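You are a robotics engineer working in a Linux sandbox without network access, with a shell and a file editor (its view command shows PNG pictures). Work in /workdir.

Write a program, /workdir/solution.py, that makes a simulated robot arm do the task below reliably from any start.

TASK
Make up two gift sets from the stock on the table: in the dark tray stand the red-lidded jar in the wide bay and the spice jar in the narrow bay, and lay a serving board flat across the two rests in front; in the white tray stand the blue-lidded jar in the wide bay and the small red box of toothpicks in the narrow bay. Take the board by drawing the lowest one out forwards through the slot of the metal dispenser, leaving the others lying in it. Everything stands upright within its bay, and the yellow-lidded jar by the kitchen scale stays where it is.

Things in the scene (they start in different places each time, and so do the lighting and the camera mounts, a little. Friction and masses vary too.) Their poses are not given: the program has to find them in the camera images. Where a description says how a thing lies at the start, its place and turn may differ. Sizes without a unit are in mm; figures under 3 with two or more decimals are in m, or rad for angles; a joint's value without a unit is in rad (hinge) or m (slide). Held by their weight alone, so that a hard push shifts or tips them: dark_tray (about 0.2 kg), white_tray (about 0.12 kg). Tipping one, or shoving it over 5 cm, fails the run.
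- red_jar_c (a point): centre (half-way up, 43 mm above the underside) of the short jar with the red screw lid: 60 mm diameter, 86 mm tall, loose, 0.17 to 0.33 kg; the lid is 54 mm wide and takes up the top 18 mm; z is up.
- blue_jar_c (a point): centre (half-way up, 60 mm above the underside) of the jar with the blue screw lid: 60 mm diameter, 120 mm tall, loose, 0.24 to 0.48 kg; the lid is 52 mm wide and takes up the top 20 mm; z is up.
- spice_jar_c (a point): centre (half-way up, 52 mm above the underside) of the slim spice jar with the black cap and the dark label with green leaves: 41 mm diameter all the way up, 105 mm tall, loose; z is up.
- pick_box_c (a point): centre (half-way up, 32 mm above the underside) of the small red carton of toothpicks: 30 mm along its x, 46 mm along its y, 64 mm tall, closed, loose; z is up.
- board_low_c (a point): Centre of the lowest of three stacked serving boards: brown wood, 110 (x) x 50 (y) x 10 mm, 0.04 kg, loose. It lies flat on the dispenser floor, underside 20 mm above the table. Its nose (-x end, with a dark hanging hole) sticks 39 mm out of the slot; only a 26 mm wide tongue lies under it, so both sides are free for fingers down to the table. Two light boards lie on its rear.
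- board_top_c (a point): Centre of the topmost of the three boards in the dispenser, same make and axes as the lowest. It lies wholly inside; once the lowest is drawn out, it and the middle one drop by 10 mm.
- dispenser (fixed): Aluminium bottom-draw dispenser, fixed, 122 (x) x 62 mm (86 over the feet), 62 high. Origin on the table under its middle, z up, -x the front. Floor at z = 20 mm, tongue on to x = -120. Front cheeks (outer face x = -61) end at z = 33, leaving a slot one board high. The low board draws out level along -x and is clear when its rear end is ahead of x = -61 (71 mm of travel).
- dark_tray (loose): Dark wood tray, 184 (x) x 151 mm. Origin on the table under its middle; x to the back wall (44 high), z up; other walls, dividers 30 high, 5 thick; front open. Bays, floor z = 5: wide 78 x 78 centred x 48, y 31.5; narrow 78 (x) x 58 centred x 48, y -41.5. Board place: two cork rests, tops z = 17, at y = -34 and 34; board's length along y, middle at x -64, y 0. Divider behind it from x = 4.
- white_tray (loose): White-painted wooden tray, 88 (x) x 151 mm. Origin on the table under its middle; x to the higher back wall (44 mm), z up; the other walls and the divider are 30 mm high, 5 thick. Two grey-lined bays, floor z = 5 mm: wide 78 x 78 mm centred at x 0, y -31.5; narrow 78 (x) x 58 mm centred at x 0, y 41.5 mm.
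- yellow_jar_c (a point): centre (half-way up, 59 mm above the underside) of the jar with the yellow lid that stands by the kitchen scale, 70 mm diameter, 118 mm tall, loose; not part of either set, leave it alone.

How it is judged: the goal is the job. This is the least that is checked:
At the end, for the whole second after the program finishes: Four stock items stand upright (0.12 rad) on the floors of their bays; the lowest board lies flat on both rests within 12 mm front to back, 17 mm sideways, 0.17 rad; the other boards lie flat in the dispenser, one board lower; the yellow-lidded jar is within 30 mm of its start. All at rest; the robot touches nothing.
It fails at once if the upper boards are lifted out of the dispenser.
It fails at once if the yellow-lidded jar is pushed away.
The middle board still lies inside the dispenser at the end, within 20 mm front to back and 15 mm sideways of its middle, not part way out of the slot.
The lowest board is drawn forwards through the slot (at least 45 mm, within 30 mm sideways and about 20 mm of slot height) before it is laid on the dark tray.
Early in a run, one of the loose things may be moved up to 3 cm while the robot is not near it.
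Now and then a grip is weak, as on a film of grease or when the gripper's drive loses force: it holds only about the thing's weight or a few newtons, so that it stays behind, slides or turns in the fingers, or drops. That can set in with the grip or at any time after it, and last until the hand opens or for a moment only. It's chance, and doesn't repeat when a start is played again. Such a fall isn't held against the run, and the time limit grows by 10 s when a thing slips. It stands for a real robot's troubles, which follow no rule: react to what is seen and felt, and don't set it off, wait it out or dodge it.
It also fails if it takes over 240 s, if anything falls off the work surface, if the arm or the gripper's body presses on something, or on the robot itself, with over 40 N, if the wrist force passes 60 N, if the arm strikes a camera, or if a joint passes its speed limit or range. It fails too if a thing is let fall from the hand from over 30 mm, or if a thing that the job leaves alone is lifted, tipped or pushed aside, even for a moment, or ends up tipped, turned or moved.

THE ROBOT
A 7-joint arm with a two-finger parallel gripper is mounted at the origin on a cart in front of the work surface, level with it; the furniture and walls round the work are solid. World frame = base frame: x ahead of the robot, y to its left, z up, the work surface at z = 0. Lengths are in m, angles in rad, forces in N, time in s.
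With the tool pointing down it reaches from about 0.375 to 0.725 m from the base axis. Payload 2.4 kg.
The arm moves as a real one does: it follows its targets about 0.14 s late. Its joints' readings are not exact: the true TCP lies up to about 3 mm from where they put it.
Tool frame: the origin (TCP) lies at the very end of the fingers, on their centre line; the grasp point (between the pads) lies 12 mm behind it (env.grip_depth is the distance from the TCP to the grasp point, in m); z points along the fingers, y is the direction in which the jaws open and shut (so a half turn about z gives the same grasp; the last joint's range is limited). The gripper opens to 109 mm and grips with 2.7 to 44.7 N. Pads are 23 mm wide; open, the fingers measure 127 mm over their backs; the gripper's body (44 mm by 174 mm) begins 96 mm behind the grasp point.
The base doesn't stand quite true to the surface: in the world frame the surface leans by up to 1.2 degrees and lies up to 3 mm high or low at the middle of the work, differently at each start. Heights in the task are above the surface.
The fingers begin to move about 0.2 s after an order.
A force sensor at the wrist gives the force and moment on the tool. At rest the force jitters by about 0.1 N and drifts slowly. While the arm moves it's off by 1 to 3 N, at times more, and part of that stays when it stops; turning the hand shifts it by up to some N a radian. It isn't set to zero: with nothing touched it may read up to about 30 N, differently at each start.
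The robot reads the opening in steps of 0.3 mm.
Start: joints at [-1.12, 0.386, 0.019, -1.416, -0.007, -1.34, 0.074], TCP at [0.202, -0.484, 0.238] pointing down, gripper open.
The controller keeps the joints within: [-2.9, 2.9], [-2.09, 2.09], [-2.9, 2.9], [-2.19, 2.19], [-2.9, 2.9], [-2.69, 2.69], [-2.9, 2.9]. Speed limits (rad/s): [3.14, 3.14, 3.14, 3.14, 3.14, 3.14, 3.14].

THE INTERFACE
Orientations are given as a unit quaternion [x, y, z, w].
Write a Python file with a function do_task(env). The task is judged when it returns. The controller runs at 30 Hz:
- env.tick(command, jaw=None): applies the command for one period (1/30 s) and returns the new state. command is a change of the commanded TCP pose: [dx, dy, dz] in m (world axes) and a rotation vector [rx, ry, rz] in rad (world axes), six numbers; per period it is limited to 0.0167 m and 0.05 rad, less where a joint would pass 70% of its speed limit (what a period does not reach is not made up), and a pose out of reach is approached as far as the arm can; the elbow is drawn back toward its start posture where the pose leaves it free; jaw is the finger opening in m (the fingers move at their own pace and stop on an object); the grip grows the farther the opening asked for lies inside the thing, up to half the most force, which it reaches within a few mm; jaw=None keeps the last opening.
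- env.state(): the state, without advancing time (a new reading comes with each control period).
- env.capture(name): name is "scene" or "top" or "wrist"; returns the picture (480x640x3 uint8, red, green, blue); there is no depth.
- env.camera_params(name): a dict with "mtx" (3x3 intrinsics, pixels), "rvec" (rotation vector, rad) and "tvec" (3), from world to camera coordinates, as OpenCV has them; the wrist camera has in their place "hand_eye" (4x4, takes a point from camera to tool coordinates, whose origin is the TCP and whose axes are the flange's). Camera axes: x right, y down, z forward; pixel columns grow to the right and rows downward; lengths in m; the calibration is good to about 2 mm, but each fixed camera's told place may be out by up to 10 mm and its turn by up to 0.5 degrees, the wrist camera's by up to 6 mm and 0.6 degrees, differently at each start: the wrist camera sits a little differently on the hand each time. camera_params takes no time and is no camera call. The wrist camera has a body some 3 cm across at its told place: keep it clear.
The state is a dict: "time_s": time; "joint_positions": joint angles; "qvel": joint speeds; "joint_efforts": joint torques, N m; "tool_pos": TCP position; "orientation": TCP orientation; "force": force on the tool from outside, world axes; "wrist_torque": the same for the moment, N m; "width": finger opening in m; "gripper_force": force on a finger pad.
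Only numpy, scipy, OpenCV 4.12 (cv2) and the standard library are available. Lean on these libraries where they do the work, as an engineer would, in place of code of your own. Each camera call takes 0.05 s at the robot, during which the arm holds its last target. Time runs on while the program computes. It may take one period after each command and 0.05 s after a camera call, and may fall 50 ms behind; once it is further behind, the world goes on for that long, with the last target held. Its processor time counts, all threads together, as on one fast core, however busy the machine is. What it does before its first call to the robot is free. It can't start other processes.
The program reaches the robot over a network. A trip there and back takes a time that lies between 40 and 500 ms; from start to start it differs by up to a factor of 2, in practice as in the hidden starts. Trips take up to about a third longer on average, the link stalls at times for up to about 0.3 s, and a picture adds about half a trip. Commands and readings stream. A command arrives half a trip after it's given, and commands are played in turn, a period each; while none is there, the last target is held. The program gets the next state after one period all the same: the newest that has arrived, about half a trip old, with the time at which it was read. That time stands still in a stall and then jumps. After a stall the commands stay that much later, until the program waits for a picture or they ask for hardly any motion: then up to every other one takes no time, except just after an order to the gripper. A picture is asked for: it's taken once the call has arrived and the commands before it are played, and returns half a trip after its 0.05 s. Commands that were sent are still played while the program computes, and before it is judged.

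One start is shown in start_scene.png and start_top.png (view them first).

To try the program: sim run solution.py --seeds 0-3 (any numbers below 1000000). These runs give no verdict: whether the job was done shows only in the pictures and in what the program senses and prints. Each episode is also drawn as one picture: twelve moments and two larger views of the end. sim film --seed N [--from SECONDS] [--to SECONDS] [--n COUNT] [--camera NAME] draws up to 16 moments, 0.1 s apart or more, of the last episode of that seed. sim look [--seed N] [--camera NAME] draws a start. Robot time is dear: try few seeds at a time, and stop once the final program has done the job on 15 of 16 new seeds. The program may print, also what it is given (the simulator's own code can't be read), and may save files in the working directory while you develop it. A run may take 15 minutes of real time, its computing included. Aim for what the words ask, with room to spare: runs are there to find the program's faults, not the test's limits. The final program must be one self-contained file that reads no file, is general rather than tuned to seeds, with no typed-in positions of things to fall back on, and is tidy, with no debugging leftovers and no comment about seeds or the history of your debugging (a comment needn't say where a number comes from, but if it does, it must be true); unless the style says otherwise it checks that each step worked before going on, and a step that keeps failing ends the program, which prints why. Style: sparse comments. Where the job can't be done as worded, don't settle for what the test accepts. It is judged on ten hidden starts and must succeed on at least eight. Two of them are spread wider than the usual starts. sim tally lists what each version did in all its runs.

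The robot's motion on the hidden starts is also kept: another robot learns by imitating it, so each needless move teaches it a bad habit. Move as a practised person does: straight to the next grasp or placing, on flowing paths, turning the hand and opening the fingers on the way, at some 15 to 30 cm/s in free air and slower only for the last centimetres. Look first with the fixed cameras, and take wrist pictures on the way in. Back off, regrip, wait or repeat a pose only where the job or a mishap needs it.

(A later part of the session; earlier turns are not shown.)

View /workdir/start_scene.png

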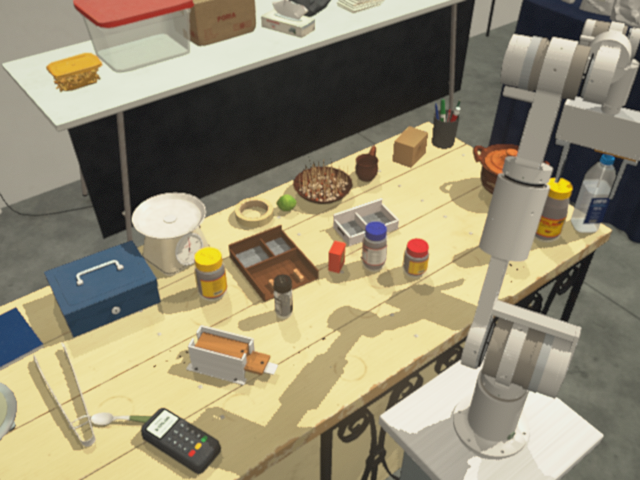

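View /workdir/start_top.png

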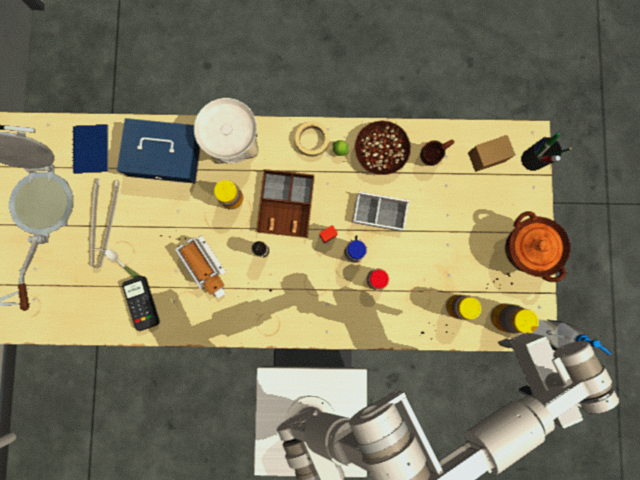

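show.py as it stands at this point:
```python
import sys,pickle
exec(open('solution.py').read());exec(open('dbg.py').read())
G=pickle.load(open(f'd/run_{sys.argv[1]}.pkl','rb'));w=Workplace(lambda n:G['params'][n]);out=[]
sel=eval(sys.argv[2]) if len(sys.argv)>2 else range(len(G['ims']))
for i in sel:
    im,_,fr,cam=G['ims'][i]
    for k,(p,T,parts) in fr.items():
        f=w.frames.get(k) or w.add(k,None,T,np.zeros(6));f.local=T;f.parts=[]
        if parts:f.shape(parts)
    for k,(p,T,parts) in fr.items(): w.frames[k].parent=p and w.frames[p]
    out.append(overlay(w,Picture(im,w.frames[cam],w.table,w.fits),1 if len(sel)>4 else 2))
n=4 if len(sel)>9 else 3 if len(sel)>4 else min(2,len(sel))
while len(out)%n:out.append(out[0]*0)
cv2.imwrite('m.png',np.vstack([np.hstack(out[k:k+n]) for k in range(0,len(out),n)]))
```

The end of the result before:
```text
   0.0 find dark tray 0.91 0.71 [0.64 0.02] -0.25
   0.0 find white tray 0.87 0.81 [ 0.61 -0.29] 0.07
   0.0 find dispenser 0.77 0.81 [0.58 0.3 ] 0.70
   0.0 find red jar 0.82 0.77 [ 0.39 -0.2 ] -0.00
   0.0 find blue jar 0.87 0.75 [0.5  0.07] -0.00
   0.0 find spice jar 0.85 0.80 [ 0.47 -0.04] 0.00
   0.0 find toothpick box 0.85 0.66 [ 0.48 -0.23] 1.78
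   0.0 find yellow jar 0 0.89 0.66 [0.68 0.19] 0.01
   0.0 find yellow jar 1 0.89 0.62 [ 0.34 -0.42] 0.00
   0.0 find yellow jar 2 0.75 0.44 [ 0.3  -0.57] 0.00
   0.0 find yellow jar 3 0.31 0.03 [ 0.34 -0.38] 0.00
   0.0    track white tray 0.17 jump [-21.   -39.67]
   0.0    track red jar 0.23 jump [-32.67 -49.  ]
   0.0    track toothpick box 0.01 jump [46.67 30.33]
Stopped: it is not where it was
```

```bash
cd /workdir; sim run dev.py --seeds 0-1
```

```text
seed 0: ran (55.18 s, 1.81 s of it while the program computed)
  peaks (forces smoothed over 0.04 s; joint_speed as a share of its limit): {'wrist_N': 8.58, 'joint_speed': 0.39}
  printed:
       0.0 find dark tray 0.91 0.71 [0.64 0.02] -0.25
       0.0 find white tray 0.87 0.81 [ 0.61 -0.29] 0.07
       0.0 find dispenser 0.77 0.81 [0.58 0.3 ] 0.70
       0.0 find red jar 0.82 0.77 [ 0.39 -0.2 ] -0.00
       0.0 find blue jar 0.87 0.75 [0.5  0.07] -0.00
       0.0 find spice jar 0.85 0.80 [ 0.47 -0.04] 0.00
       0.0 find toothpick box 0.85 0.66 [ 0.48 -0.23] 1.78
       0.0 find yellow jar 0 0.89 0.66 [0.68 0.19] 0.01
       0.0 find yellow jar 1 0.89 0.62 [ 0.34 -0.42] 0.00
       0.0 find yellow jar 2 0.75 0.44 [ 0.3  -0.57] 0.00
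       0.0 find yellow jar 3 0.31 0.03 [ 0.34 -0.38] 0.00
       3.4    track toothpick box 0.89 jump [-4.67  0.  ]
       3.4       moved False agree 1.00 at [ 478.67 -231.79   -0.11] 1.780
       6.3 grip toothpick box width 30.1 force 22.3 q [ 0.48 -0.23  0.03  6.49  0.    0.  ]
       7.4    held toothpick box start [0. 0. 3. 0. 0. 0.] fit [-0.37  0.38  2.45  1.97 -7.68  2.82] agree 1.00 score 0.96
       7.4    track white tray 0.84 jump [-2.33  2.33]
       7.4       moved False agree 1.00 at [ 604.7  -290.59    0.21] 0.082
       9.4 place toothpick box q [ 0.6  -0.25  0.04  0.08  0.01 -0.  ]
      11.5    track spice jar 0.88 jump [0. 7.]
      11.5       moved False agree 0.79 at [461.93 -31.56  -0.56] 0.074
      11.5    track red jar 0.89 jump [-2.33 -4.67]
      11.5       moved False agree 0.88 at [ 383.88 -197.72   -0.29] 0.096
      14.4 grip red jar width 58.0 force 22.4 q [ 0.38 -0.2   0.04 -0.25  0.    0.  ]
      16.6    held red jar start [-4.  0. -3.  0.  0.  0.] fit [-0.28  0.63  2.56  0.68 -5.44 -0.  ] agree 0.76 score 0.92
      16.6    track dark tray 0.91 jump [ 9.33 11.67]
      16.6       moved False agree 0.99 at [643.65  28.62   0.73] -0.240
      18.6 place red jar q [ 0.7   0.05  0.05 -0.25  0.01 -0.  ]
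      20.6    track dark tray 0.95 jump [0. 0.]
      20.6       moved False agree 0.95 at [643.45  29.46   0.83] -0.245
      20.6    track dispenser 0.85 jump [-4.67 -9.33]
      20.6       moved False agree 0.92 at [568.86 304.49  -0.18] 0.687
      20.6    track spice jar 0.88 jump [-2.33 -9.33]
      20.6       moved True agree 0.98 at [460.59 -39.23  -0.53] 0.043
      20.6    track blue jar 0.91 jump [-2.33 -4.67]
      20.6       moved False agree 0.98 at [490.71  74.93  -0.22] 0.183
      23.7 grip blue jar width 58.5 force 22.3 q [0.49 0.07 0.07 0.08 0.   0.  ]
      26.2    held blue jar start [-4.  0. -3.  0.  0.  0.] fit [-1.74  0.06 -0.95  2.58 16.51 -0.  ] agree 0.78 score 0.95
      26.2    track white tray 0.84 jump [ 0.   -2.33]
      26.2       moved False agree 0.98 at [ 605.75 -291.44    0.41] 0.080
      28.4 place blue jar q [ 0.61 -0.32  0.08 -0.92 -0.02 -0.  ]
      31.1    track spice jar 0.90 jump [0.   2.33]
      31.1       moved False agree 0.88 at [461.02 -37.75  -0.34] 0.010
      34.1 grip spice jar width 40.4 force 22.3 q [ 0.46 -0.04  0.06 -0.25  0.    0.  ]
      35.9    held spice jar start [-4.  0.  0.  0.  0.  0.] fit [  0.95   0.19   4.75  -6.6  -20.81   0.04] agree 0.74 score 0.93
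      35.9    track dark tray 0.90 jump [-2.33 -4.67]
      35.9       moved False agree 0.97 at [642.78  28.62   1.08] -0.249
      38.1 place spice jar q [ 0.68 -0.02  0.06 -1.45  0.02  0.01]
      41.1    track dispenser 0.84 jump [-4.67  0.  ]
      41.1       moved False agree 0.95 at [567.59 304.4    0.14] 0.689
      43.7 grip board width 50.0 force 22.2 q [0.5  0.25 0.02 0.69 0.   0.  ]
      45.0    held board start [0. 0. 0. 0. 0. 0.] fit [  0.59  -0.2    0.62  -0.12  11.6  -14.13] agree 1.00 score 0.95
      49.1    held board start [0. 0. 0. 0. 0. 0.] fit [ 0.15  0.04 -0.16  0.05  0.86 -3.06] agree 0.91 score 0.90
      49.1    track dark tray 0.91 jump [-2.33  0.  ]
      49.1       moved False agree 0.98 at [642.14  28.64   1.05] -0.241
      51.0 place board q [ 0.59  0.08  0.02 -1.79 -0.01  0.  ]
    dump 7918
seed 1: ran (53.99 s, 1.95 s of it while the program computed)
  peaks (forces smoothed over 0.04 s; joint_speed as a share of its limit): {'wrist_N': 5.33, 'joint_speed': 0.43}
  printed:
       0.0 find dark tray 0.87 0.75 [ 0.56 -0.31] 0.19
       0.0 find white tray 0.89 0.80 [ 0.66 -0.01] -0.08
       0.0 find dispenser 0.84 0.70 [0.47 0.42] 0.50
       0.0 find red jar 0.85 0.76 [0.53 0.11] 0.01
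       0.0 find blue jar 0.84 0.78 [0.41 0.18] -0.00
       0.0 find spice jar 0.83 0.74 [ 0.45 -0.19] 0.00
       0.0 find toothpick box 0.82 0.67 [ 0.37 -0.22] 0.70
       0.0 find yellow jar 0 0.87 0.64 [ 0.33 -0.41] 0.00
       0.0 find yellow jar 1 0.91 0.61 [0.69 0.2 ] -0.00
       0.0 find yellow jar 2 0.92 0.41 [ 0.29 -0.57] 0.00
       0.0 find yellow jar 3 0.22 -0.08 [0.41 0.36] 0.00
       3.0    track spice jar 0.78 jump [  7.   -11.67]
       3.0       moved False agree 0.79 at [ 452.59 -204.84    0.05] 0.126
       3.0    track toothpick box 0.90 jump [ 0.   -2.33]
       3.0       moved False agree 1.00 at [ 368.52 -229.55   -0.22] 0.755
       5.7 grip toothpick box width 29.8 force 22.3 q [ 0.37 -0.23  0.03  5.47  0.    0.  ]
       8.4    held toothpick box start [0. 0. 3. 0. 0. 0.] fit [-0.43  0.23  3.33 -3.63  5.14 -0.12] agree 0.96 score 0.94
       8.4    track white tray 0.86 jump [-2.33 -4.67]
       8.4       moved False agree 1.00 at [664.36 -22.1    0.23] -0.064
      10.3 place toothpick box q [ 0.67  0.02  0.04 -0.06 -0.    0.  ]
      12.1    track white tray 0.83 jump [0.   2.33]
      12.1       moved False agree 0.80 at [664.88 -21.88   0.28] -0.061
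      12.1    track red jar 0.85 jump [ -9.33 -18.67]
      12.1       moved True agree 0.73 at [526.2   75.58  -0.56] 0.369
      14.8 grip red jar width 58.0 force 22.4 q [0.53 0.08 0.04 0.19 0.   0.  ]
      16.9    held red jar start [   0.    0.    0.    0. -100.    0.] fit [ 0.29  0.41  2.46  0.83 23.91 -0.  ] agree 0.88 score 0.96
      16.9    track dark tray 0.85 jump [4.67 0.  ]
      16.9       moved False agree 0.95 at [ 568.12 -321.04    0.52] 0.182
      18.8 place red jar q [ 0.61 -0.28  0.05  0.18 -0.02 -0.  ]
      20.8    track dark tray 0.91 jump [-2.33 -4.67]
      20.8       moved False agree 0.92 at [ 567.57 -322.75    0.5 ] 0.180
      20.8    track spice jar 0.83 jump [-2.33  0.  ]
      20.8       moved False agree 0.93 at [ 451.51 -206.01    0.39] 0.158
      23.4 grip spice jar width 40.4 force 22.3 q [ 0.45 -0.21  0.06  0.18  0.    0.  ]
      25.4    held spice jar start [   4.    0.    3.    0. -100.    0.] fit [  1.53  -0.04   2.95  -0.07 -10.3   -0.  ] agree 0.88 score 0.89
      25.4    track dark tray 0.88 jump [-2.33  2.33]
      25.4       moved False agree 0.96 at [ 566.56 -322.23    0.56] 0.179
      27.4 place spice jar q [ 0.62 -0.36  0.06  1.38  0.01  0.  ]
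      30.7    track dispenser 0.87 jump [ 0.   -2.33]
      30.7       moved False agree 0.90 at [475.83 404.3    0.13] 0.476
      30.7    track blue jar 0.87 jump [0.   2.33]
      30.7       moved False agree 0.75 at [407.95 163.59  -0.01] -0.011
      33.4 grip blue jar width 58.8 force 22.4 q [ 0.41  0.16  0.07 -0.06  0.    0.  ]
      35.3    held blue jar start [-4.  0.  0.  0.  0.  0.] fit [-1.81  0.12  2.33  2.05 34.24  0.  ] agree 0.86 score 0.95
      35.3    track white tray 0.85 jump [-2.33  4.67]
      35.3       moved False agree 0.98 at [664.07 -20.28   0.24] -0.061
      37.3 place blue jar q [ 0.66 -0.05  0.07 -1.06 -0.03 -0.  ]
      40.4    track dispenser 0.82 jump [ 0.   -2.33]
      40.4       moved False agree 0.91 at [477.42 402.14   0.77] 0.478
      42.9 grip board width 49.7 force 22.3 q [0.4  0.36 0.02 0.48 0.   0.  ]
      44.2    held board start [0. 0. 3. 0. 0. 0.] fit [ 1.68 -0.26  4.29  0.17  1.    1.59] agree 0.97 score 0.96
      48.3    held board start [0. 0. 0. 0. 0. 0.] fit [ 0.04 -0.05 -0.46  0.17  1.97 -0.05] agree 1.00 score 0.93
      48.3    track dark tray 0.91 jump [4.67 0.  ]
      48.3       moved False agree 0.99 at [ 568.6  -321.83    0.59] 0.182
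      50.0 place board q [ 0.5  -0.29  0.01 -1.39 -0.    0.  ]
    dump 77184
seed 0 drawn, picture: /workdir/pics/film_6_0.png
seed 1 drawn, picture: /workdir/pics/film_6_1.png
2 run
```

View /workdir/pics/film_6_0.png

```bash
cd /workdir; python3 show.py 77184
```

View /workdir/m.png

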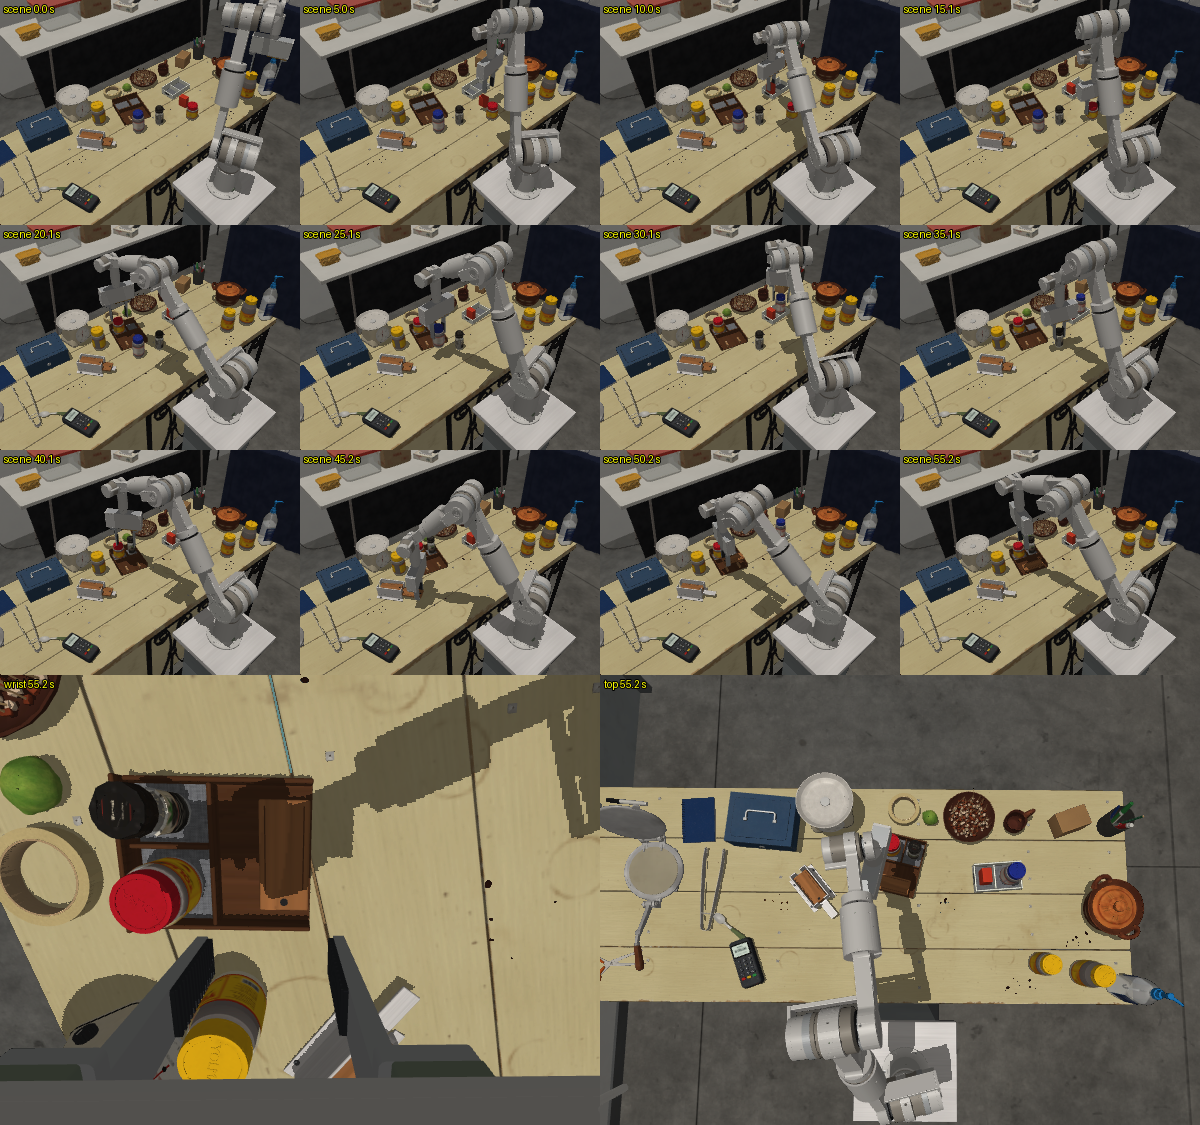

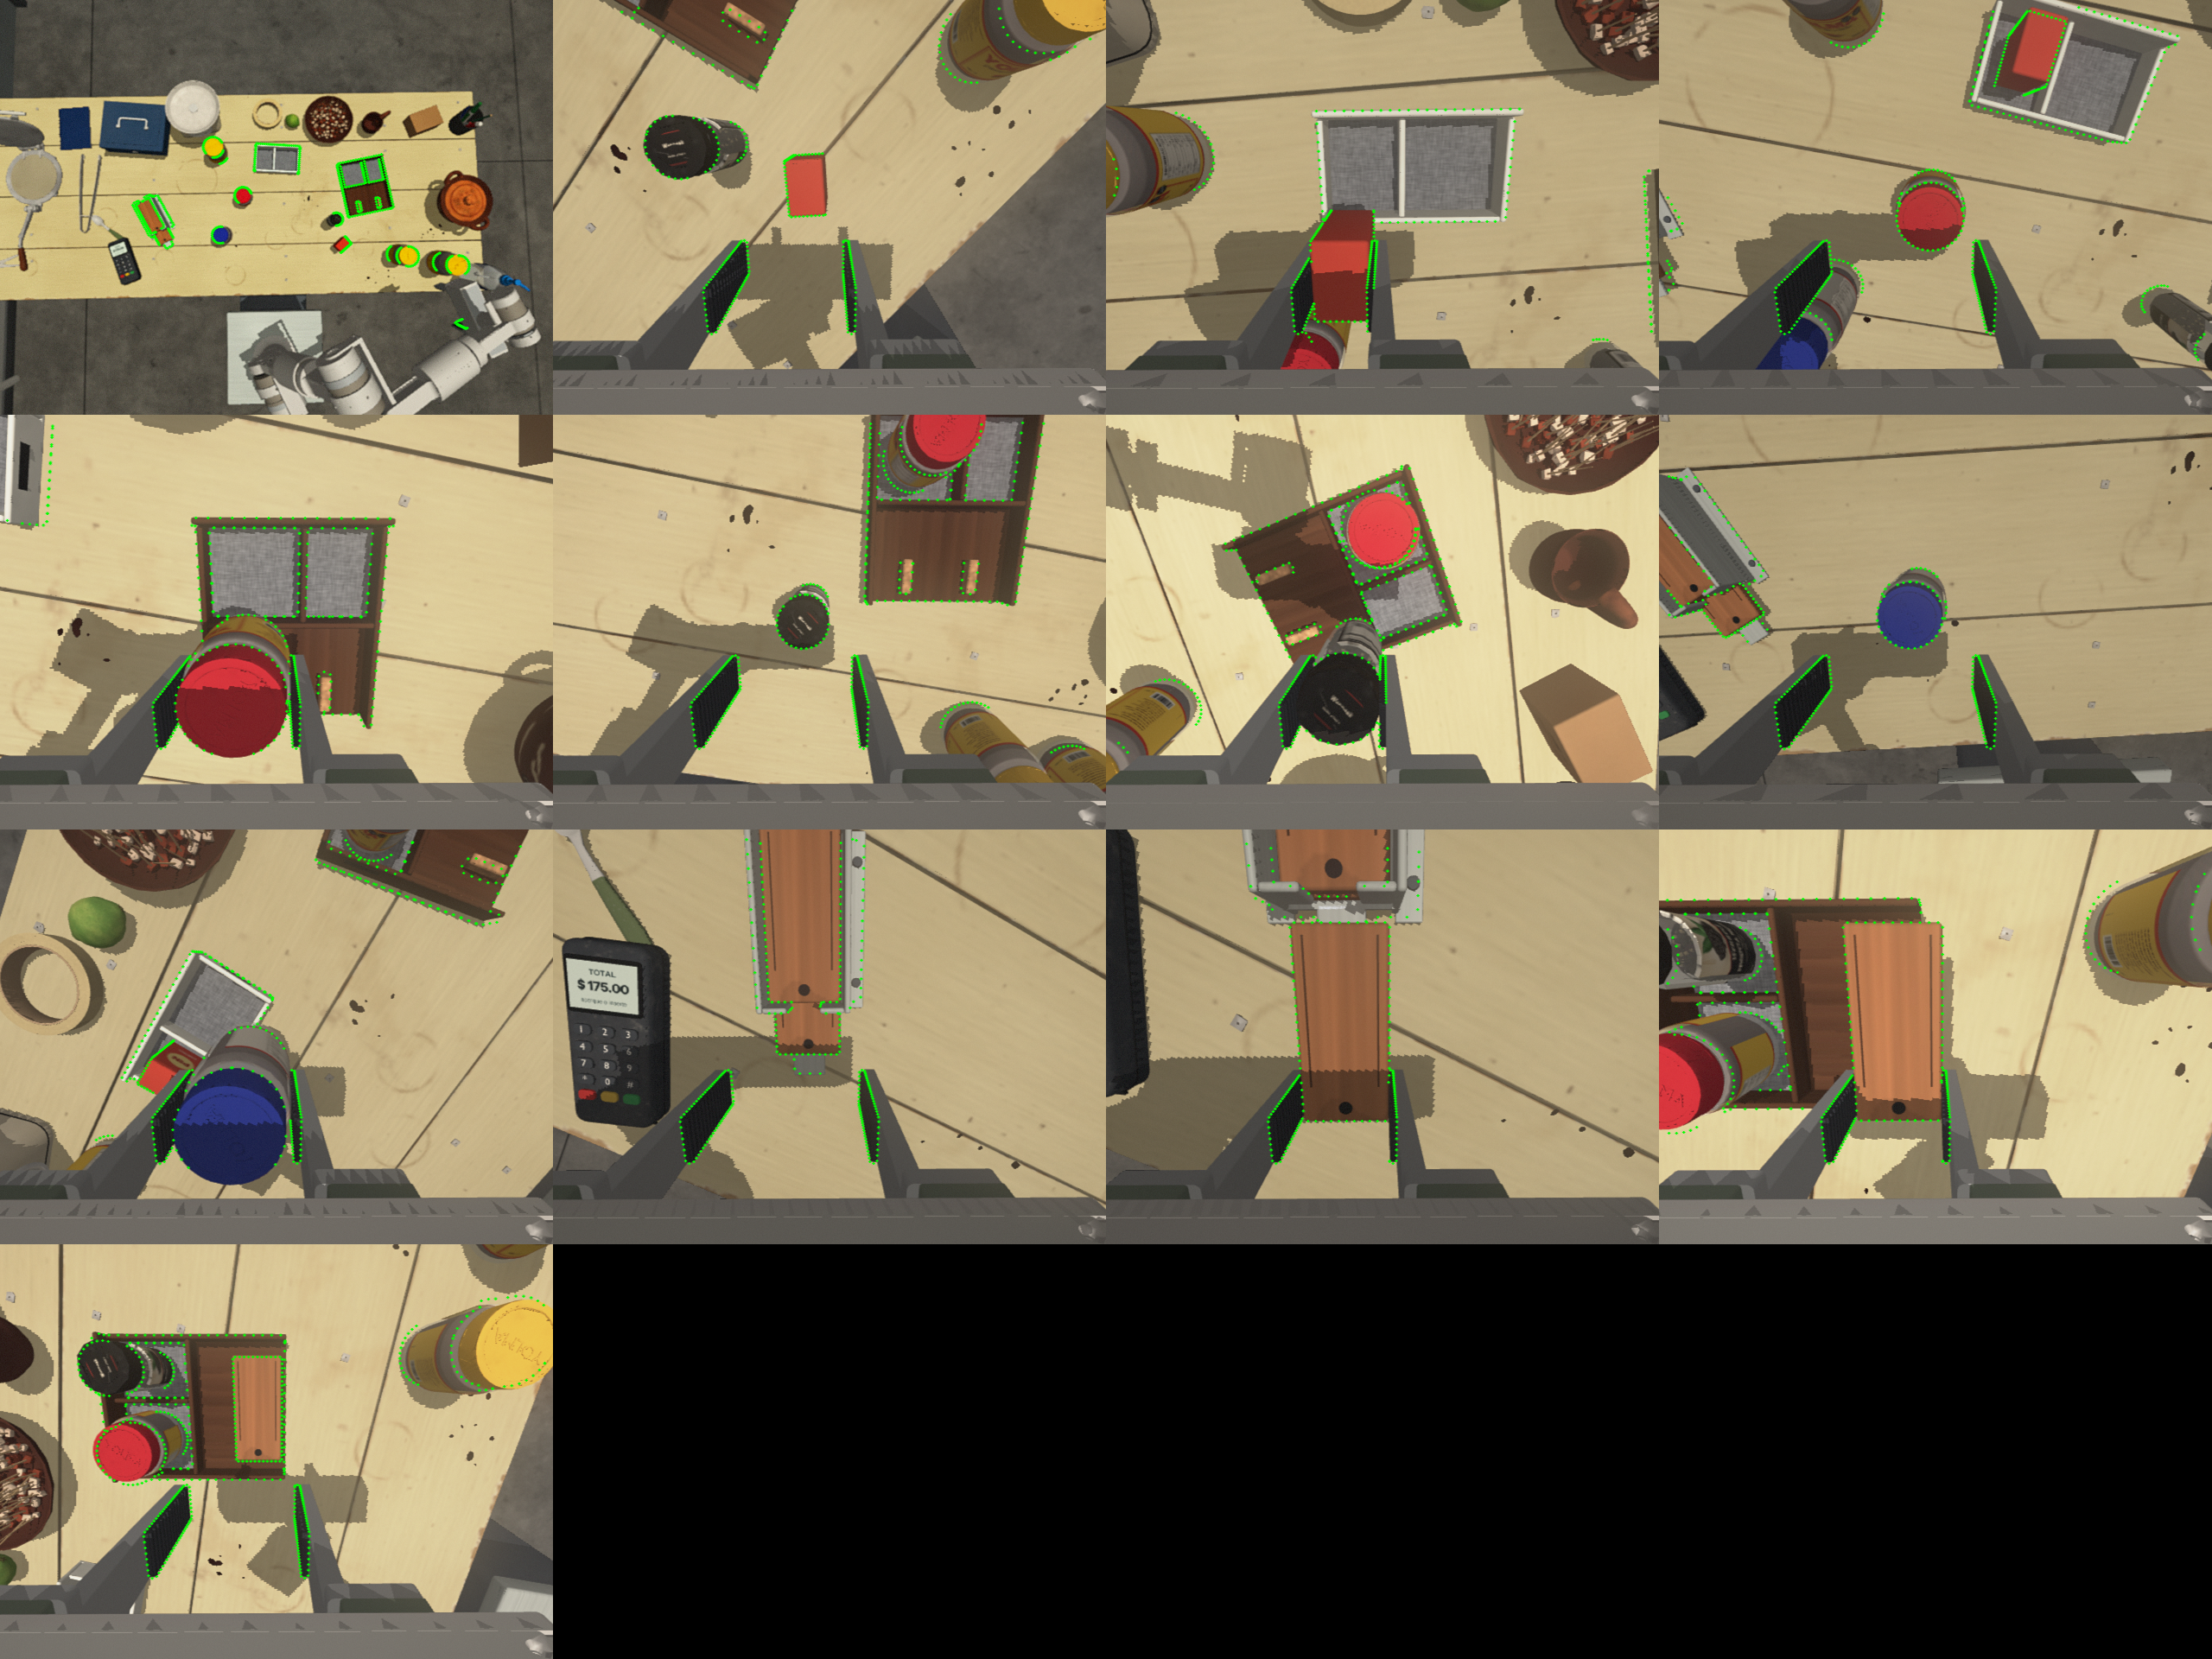

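```bash
cd /workdir; cat > kin.py <<'E'
import pickle,numpy as np
from scipy.spatial.transform import Rotation as R
from scipy.optimize import least_squares
np.set_printoptions(precision=4,suppress=True,linewidth=200)
S=[l[2] for k in (7918,77184) for l in pickle.load(open(f'd/run_{k}.pkl','rb'))['log'][::15]]
Q=np.array([s['joint_positions'] for s in S]);P=np.array([s['tool_pos'] for s in S]);O=R.from_quat([s['orientation'] for s in S])
print(Q.min(0),Q.max(0))
import itertools
def fk(x,sg):
    r=R.identity(len(Q));p=np.zeros((len(Q),3))
    for i,a in enumerate('zyzyzyz'):
        if i%2: p=p+r.apply([0,0,x[i//2]])
        r=r*R.from_euler(a,sg[i]*Q[:,i])
    return p+r.apply([0,0,x[3]]),r
for sg in [(1,1,1,-1,1,-1,1),(1,1,1,-1,1,-1,-1)]:
    r=least_squares(lambda x:(fk(x,sg)[0]-P).ravel(),[.3,.4,.4,.3]);print(sg,r.x,np.abs(r.fun).max(),(fk(r.x,sg)[1].inv()*O).as_rotvec().std(0))
import cv2
im=np.full((900,1800,3),255,'uint8')
for n,k in enumerate((7918,77184)):
    L=pickle.load(open(f'd/run_{k}.pkl','rb'))['log'];t=np.array([l[2]['time_s'] for l in L]);f=np.array([l[2]['force'] for l in L]);f-=f[0];p=np.array([l[2]['tool_pos'] for l in L]);w=np.array([l[2]['width'] for l in L])
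    v=np.r_[0,np.linalg.norm(p[3:]-p[:-3],axis=1)/np.maximum(t[3:]-t[:-3],.05),0,0]
    y0=300+450*n
    for y,c in [(f[:,2]*10-70,(0,0,255)),(np.hypot(*f[:,:2].T)*10-130,(0,150,255)),(p[:,2]*1000,(255,0,0)),(w*1000,(0,150,0)),(v*500,(150,150,150))]: cv2.polylines(im,[np.c_[t*32,y0-y].astype('int32')],False,c)
    for s in range(0,56,5):cv2.putText(im,str(s),(s*32,y0+15),0,.4,0)
cv2.imwrite('m.png',im)
E
python3 kin.py
```

View /workdir/m.png

```text
[-1.1224  0.2382 -0.348  -1.9982 -0.2014 -1.3843 -1.7709] [ 0.8296  0.9076  0.3277 -0.9099  0.2506 -0.692   1.8833]
(1, 1, 1, -1, 1, -1, 1) [-0.0423  0.4821  0.349   0.0871] 0.045483898233627765 [0.     0.     2.3972]
(1, 1, 1, -1, 1, -1, -1) [-0.0423  0.4821  0.349   0.0871] 0.04548389754883351 [0.     0.     2.1443]
```

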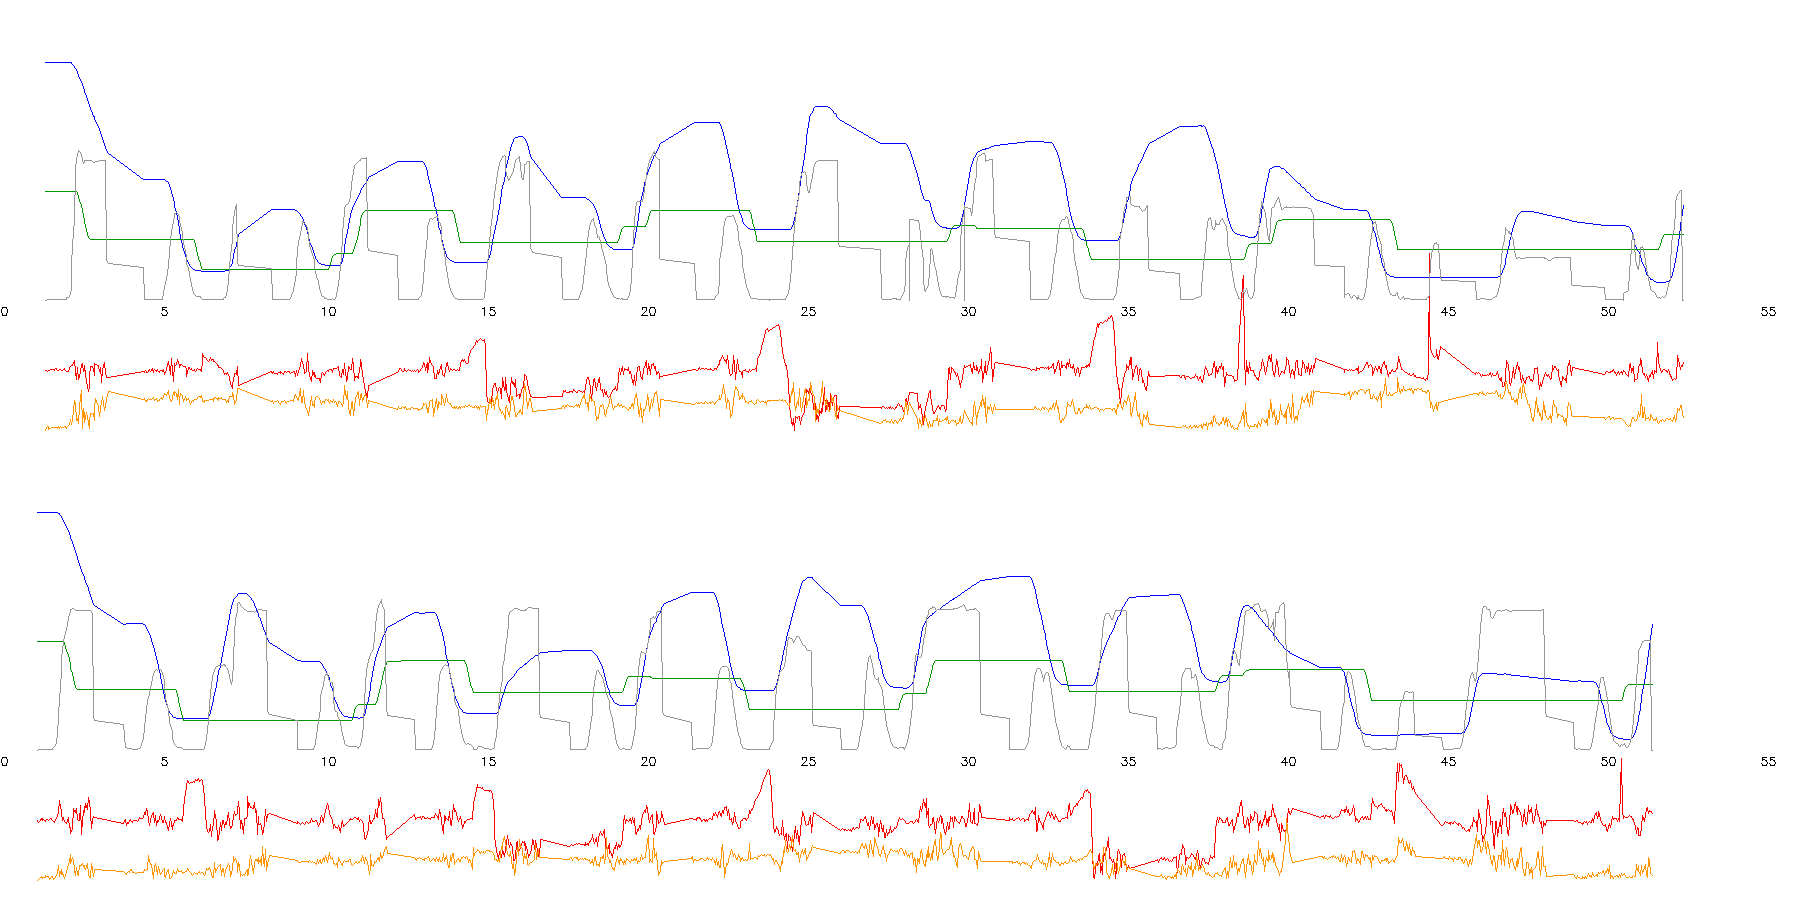

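```bash
cd /workdir; python3 - <<'E'
s=open('kin.py').read()
s=s[:s.index('def fk')]+'''
def fk(x,sg=(1,1,1,-1,1,-1,1)):
    r=R.identity(len(Q));p=np.zeros((len(Q),3))
    for i,a in enumerate('zyzyzyz'):
        if i%2: p=p+r.apply(x[3*(i//2):3*(i//2)+3])
        r=r*R.from_euler(a,sg[i]*Q[:,i])
    return p+r.apply(x[9:12]),r
r=least_squares(lambda x:np.r_[(fk(x)[0]-P).ravel(),x*1e-4],np.zeros(12));print(r.x.reshape(4,3),np.abs(r.fun).max(),(fk(r.x)[1].inv()*O)[0].as_matrix())
L=pickle.load(open('d/run_7918.pkl','rb'))['log']
for a,b in((13.4,15.2),(37.9,39.2),(44.2,45.1)):
  for c,j,s in L:
    if a<s['time_s']<b and int(s['time_s']*30)%2: print('%.2f'%s['time_s'],(s['tool_pos']*1e3).round(1),'%.1f %.1f'%(s['width']*1e3,s['force'][2]+22),(c[:3]*1e3).round(2))
  print()
'''
open('kin.py','w').write(s)
E
python3 kin.py
```

```text
[-1.1224  0.2382 -0.348  -1.9982 -0.2014 -1.3843 -1.7709] [ 0.8296  0.9076  0.3277 -0.9099  0.2506 -0.692   1.8833]
[[-0.      0.0637  0.2257]
 [ 0.     -0.0632  0.4676]
 [ 0.     -0.0361  0.356 ]
 [ 0.      0.      0.3385]] 4.676499998877884e-05 [[-1. -0.  0.]
 [ 0. -1.  0.]
 [ 0.  0.  1.]]
13.52 [ 381.6 -198.1  106.4] 89.9 0.3 [-0.    0.   -0.02]
13.59 [ 384.7 -199.4   94.6] 89.9 -1.0 [0. 0. 0.]
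13.70 [ 385.4 -199.4   76.5] 89.9 -0.3 [0. 0. 0.]
13.72 [ 385.4 -199.4   73.8] 89.9 -0.5 [0. 0. 0.]
13.78 [ 385.3 -199.1   63.4] 89.9 0.5 [0. 0. 0.]
13.79 [ 385.2 -199.    62.3] 89.9 0.4 [0. 0. 0.]
13.93 [ 384.3 -198.3   47.5] 89.9 -0.1 [0. 0. 0.]
13.99 [ 383.9 -198.    43. ] 89.9 0.7 [0. 0. 0.]
14.05 [ 383.5 -197.8   40.4] 89.9 -0.2 [0. 0. 0.]
14.12 [ 383.4 -197.7   38.6] 89.9 -0.1 [0. 0. 0.]
14.19 [ 383.5 -197.7   38. ] 84.1 -0.1 [0. 0. 0.]
14.26 [ 383.4 -197.6   37.7] 75.3 -0.2 [0. 0. 0.]
14.32 [ 383.4 -197.6   37.6] 65.7 -0.1 [0. 0. 0.]
14.39 [ 383.4 -197.7   37.6] 58.0 0.6 [0. 0. 0.]
14.46 [ 383.4 -197.7   37.6] 58.0 0.9 [ 0.   -0.    0.05]
14.51 [ 383.4 -197.7   37.6] 58.0 1.0 [ 0.   -0.01  0.62]
14.59 [ 383.4 -197.7   37.6] 58.0 0.6 [ 0.   -0.04  1.97]
14.65 [ 383.4 -197.7   37.6] 58.0 1.1 [0.17 0.09 3.7 ]
14.66 [ 383.4 -197.7   37.5] 58.0 1.5 [0.46 0.36 4.47]
14.72 [ 383.4 -197.7   37.5] 58.0 2.0 [1.6  1.43 5.5 ]
14.86 [ 383.4 -197.7   37.5] 58.0 2.5 [3.9  3.64 5.84]
14.93 [ 383.4 -197.7   37.5] 58.0 2.6 [4.93 4.62 5.88]
14.99 [ 383.4 -197.7   37.5] 58.0 3.0 [5.25 4.94 5.9 ]
15.12 [ 383.4 -197.7   37.5] 58.0 3.0 [5.27 4.96 5.9 ]
15.19 [ 383.  -197.4   37.8] 58.0 -2.5 [5.3  4.99 5.77]

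37.91 [664.2 -21.6 149.1] 40.4 0.5 [ 0.    0.02 -1.16]
37.98 [670.8 -23.6 141.1] 40.4 -0.3 [ 0.    0.01 -0.48]
37.99 [671.5 -23.9 140.1] 40.4 -0.8 [ 0.    0.   -0.23]
38.04 [675.8 -25.2 133.5] 40.4 -0.4 [ 0.    0.   -0.01]
38.12 [679.2 -26.6 123.1] 40.4 0.2 [0. 0. 0.]
38.17 [681.5 -27.5 114.3] 40.4 0.6 [0. 0. 0.]
38.24 [682.  -27.8 103.4] 40.4 0.3 [0. 0. 0.]
38.33 [681.2 -27.3  90.3] 40.4 -0.3 [0. 0. 0.]
38.37 [680.9 -26.8  84.6] 40.4 -0.6 [0. 0. 0.]
38.46 [680.8 -24.9  74.7] 40.4 -0.7 [ 0. -0.  0.]
38.52 [680.7 -24.7  70. ] 40.4 -0.7 [-0.   -0.    0.31]
38.58 [680.6 -25.   67.3] 40.4 -1.2 [-0.   -0.02  1.57]
38.66 [680.6 -25.1  65.5] 40.4 -1.0 [-0.01 -0.05  3.67]
38.71 [680.6 -25.1  65.1] 40.4 1.4 [-0.01 -0.08  5.76]
38.73 [680.7 -25.2  65. ] 40.4 3.8 [-0.01 -0.09  6.53]
38.77 [680.7 -25.2  65. ] 40.4 5.1 [-0.03 -0.07  6.99]
38.86 [680.7 -25.1  64.9] 40.4 9.4 [-0.3   0.3   6.75]
38.92 [682.2 -25.2  63.5] 44.4 -1.5 [-1.07  1.35  5.22]
38.99 [680.2 -25.4  63.2] 52.4 -0.1 [-2.14  2.82  3.07]
39.05 [680.  -25.5  62.9] 55.3 0.6 [-3.08  4.12  1.18]
39.12 [680.  -25.5  62.5] 56.1 -0.1 [-3.56  4.78  0.21]
39.19 [679.7 -25.5  62.7] 56.4 -0.6 [-3.64  4.89 -0.  ]

44.24 [500.8 249.1  22.6] 50.0 -0.6 [-2.83 -2.33 -0.02]
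44.24 [500.8 249.1  22.6] 50.0 -0.6 [-2.83 -2.33 -0.02]
44.30 [500.8 249.1  22.7] 50.0 -0.9 [-2.83 -2.33 -0.02]
44.38 [500.9 249.1  22.7] 50.0 -0.9 [-2.83 -2.33 -0.02]
44.44 [500.9 249.2  22.7] 50.0 -1.0 [-2.83 -2.33 -0.02]
44.51 [500.9 249.2  22.7] 50.0 -1.1 [-2.81 -2.31 -0.02]
44.58 [500.9 249.2  22.7] 50.0 -1.0 [-2.53 -2.08 -0.02]
44.66 [500.9 249.2  22.3] 50.0 11.6 [-1.43 -1.18 -0.01]
44.71 [500.4 248.7  22.3] 50.0 2.1 [-0.62 -0.51 -0.  ]
44.84 [490.5 241.   22.2] 50.0 1.1 [-0.03 -0.02 -0.  ]
44.92 [483.  235.1  22.2] 50.0 1.1 [0. 0. 0.]
45.04 [472.9 227.1  22.1] 50.0 2.2 [0. 0. 0.]
```

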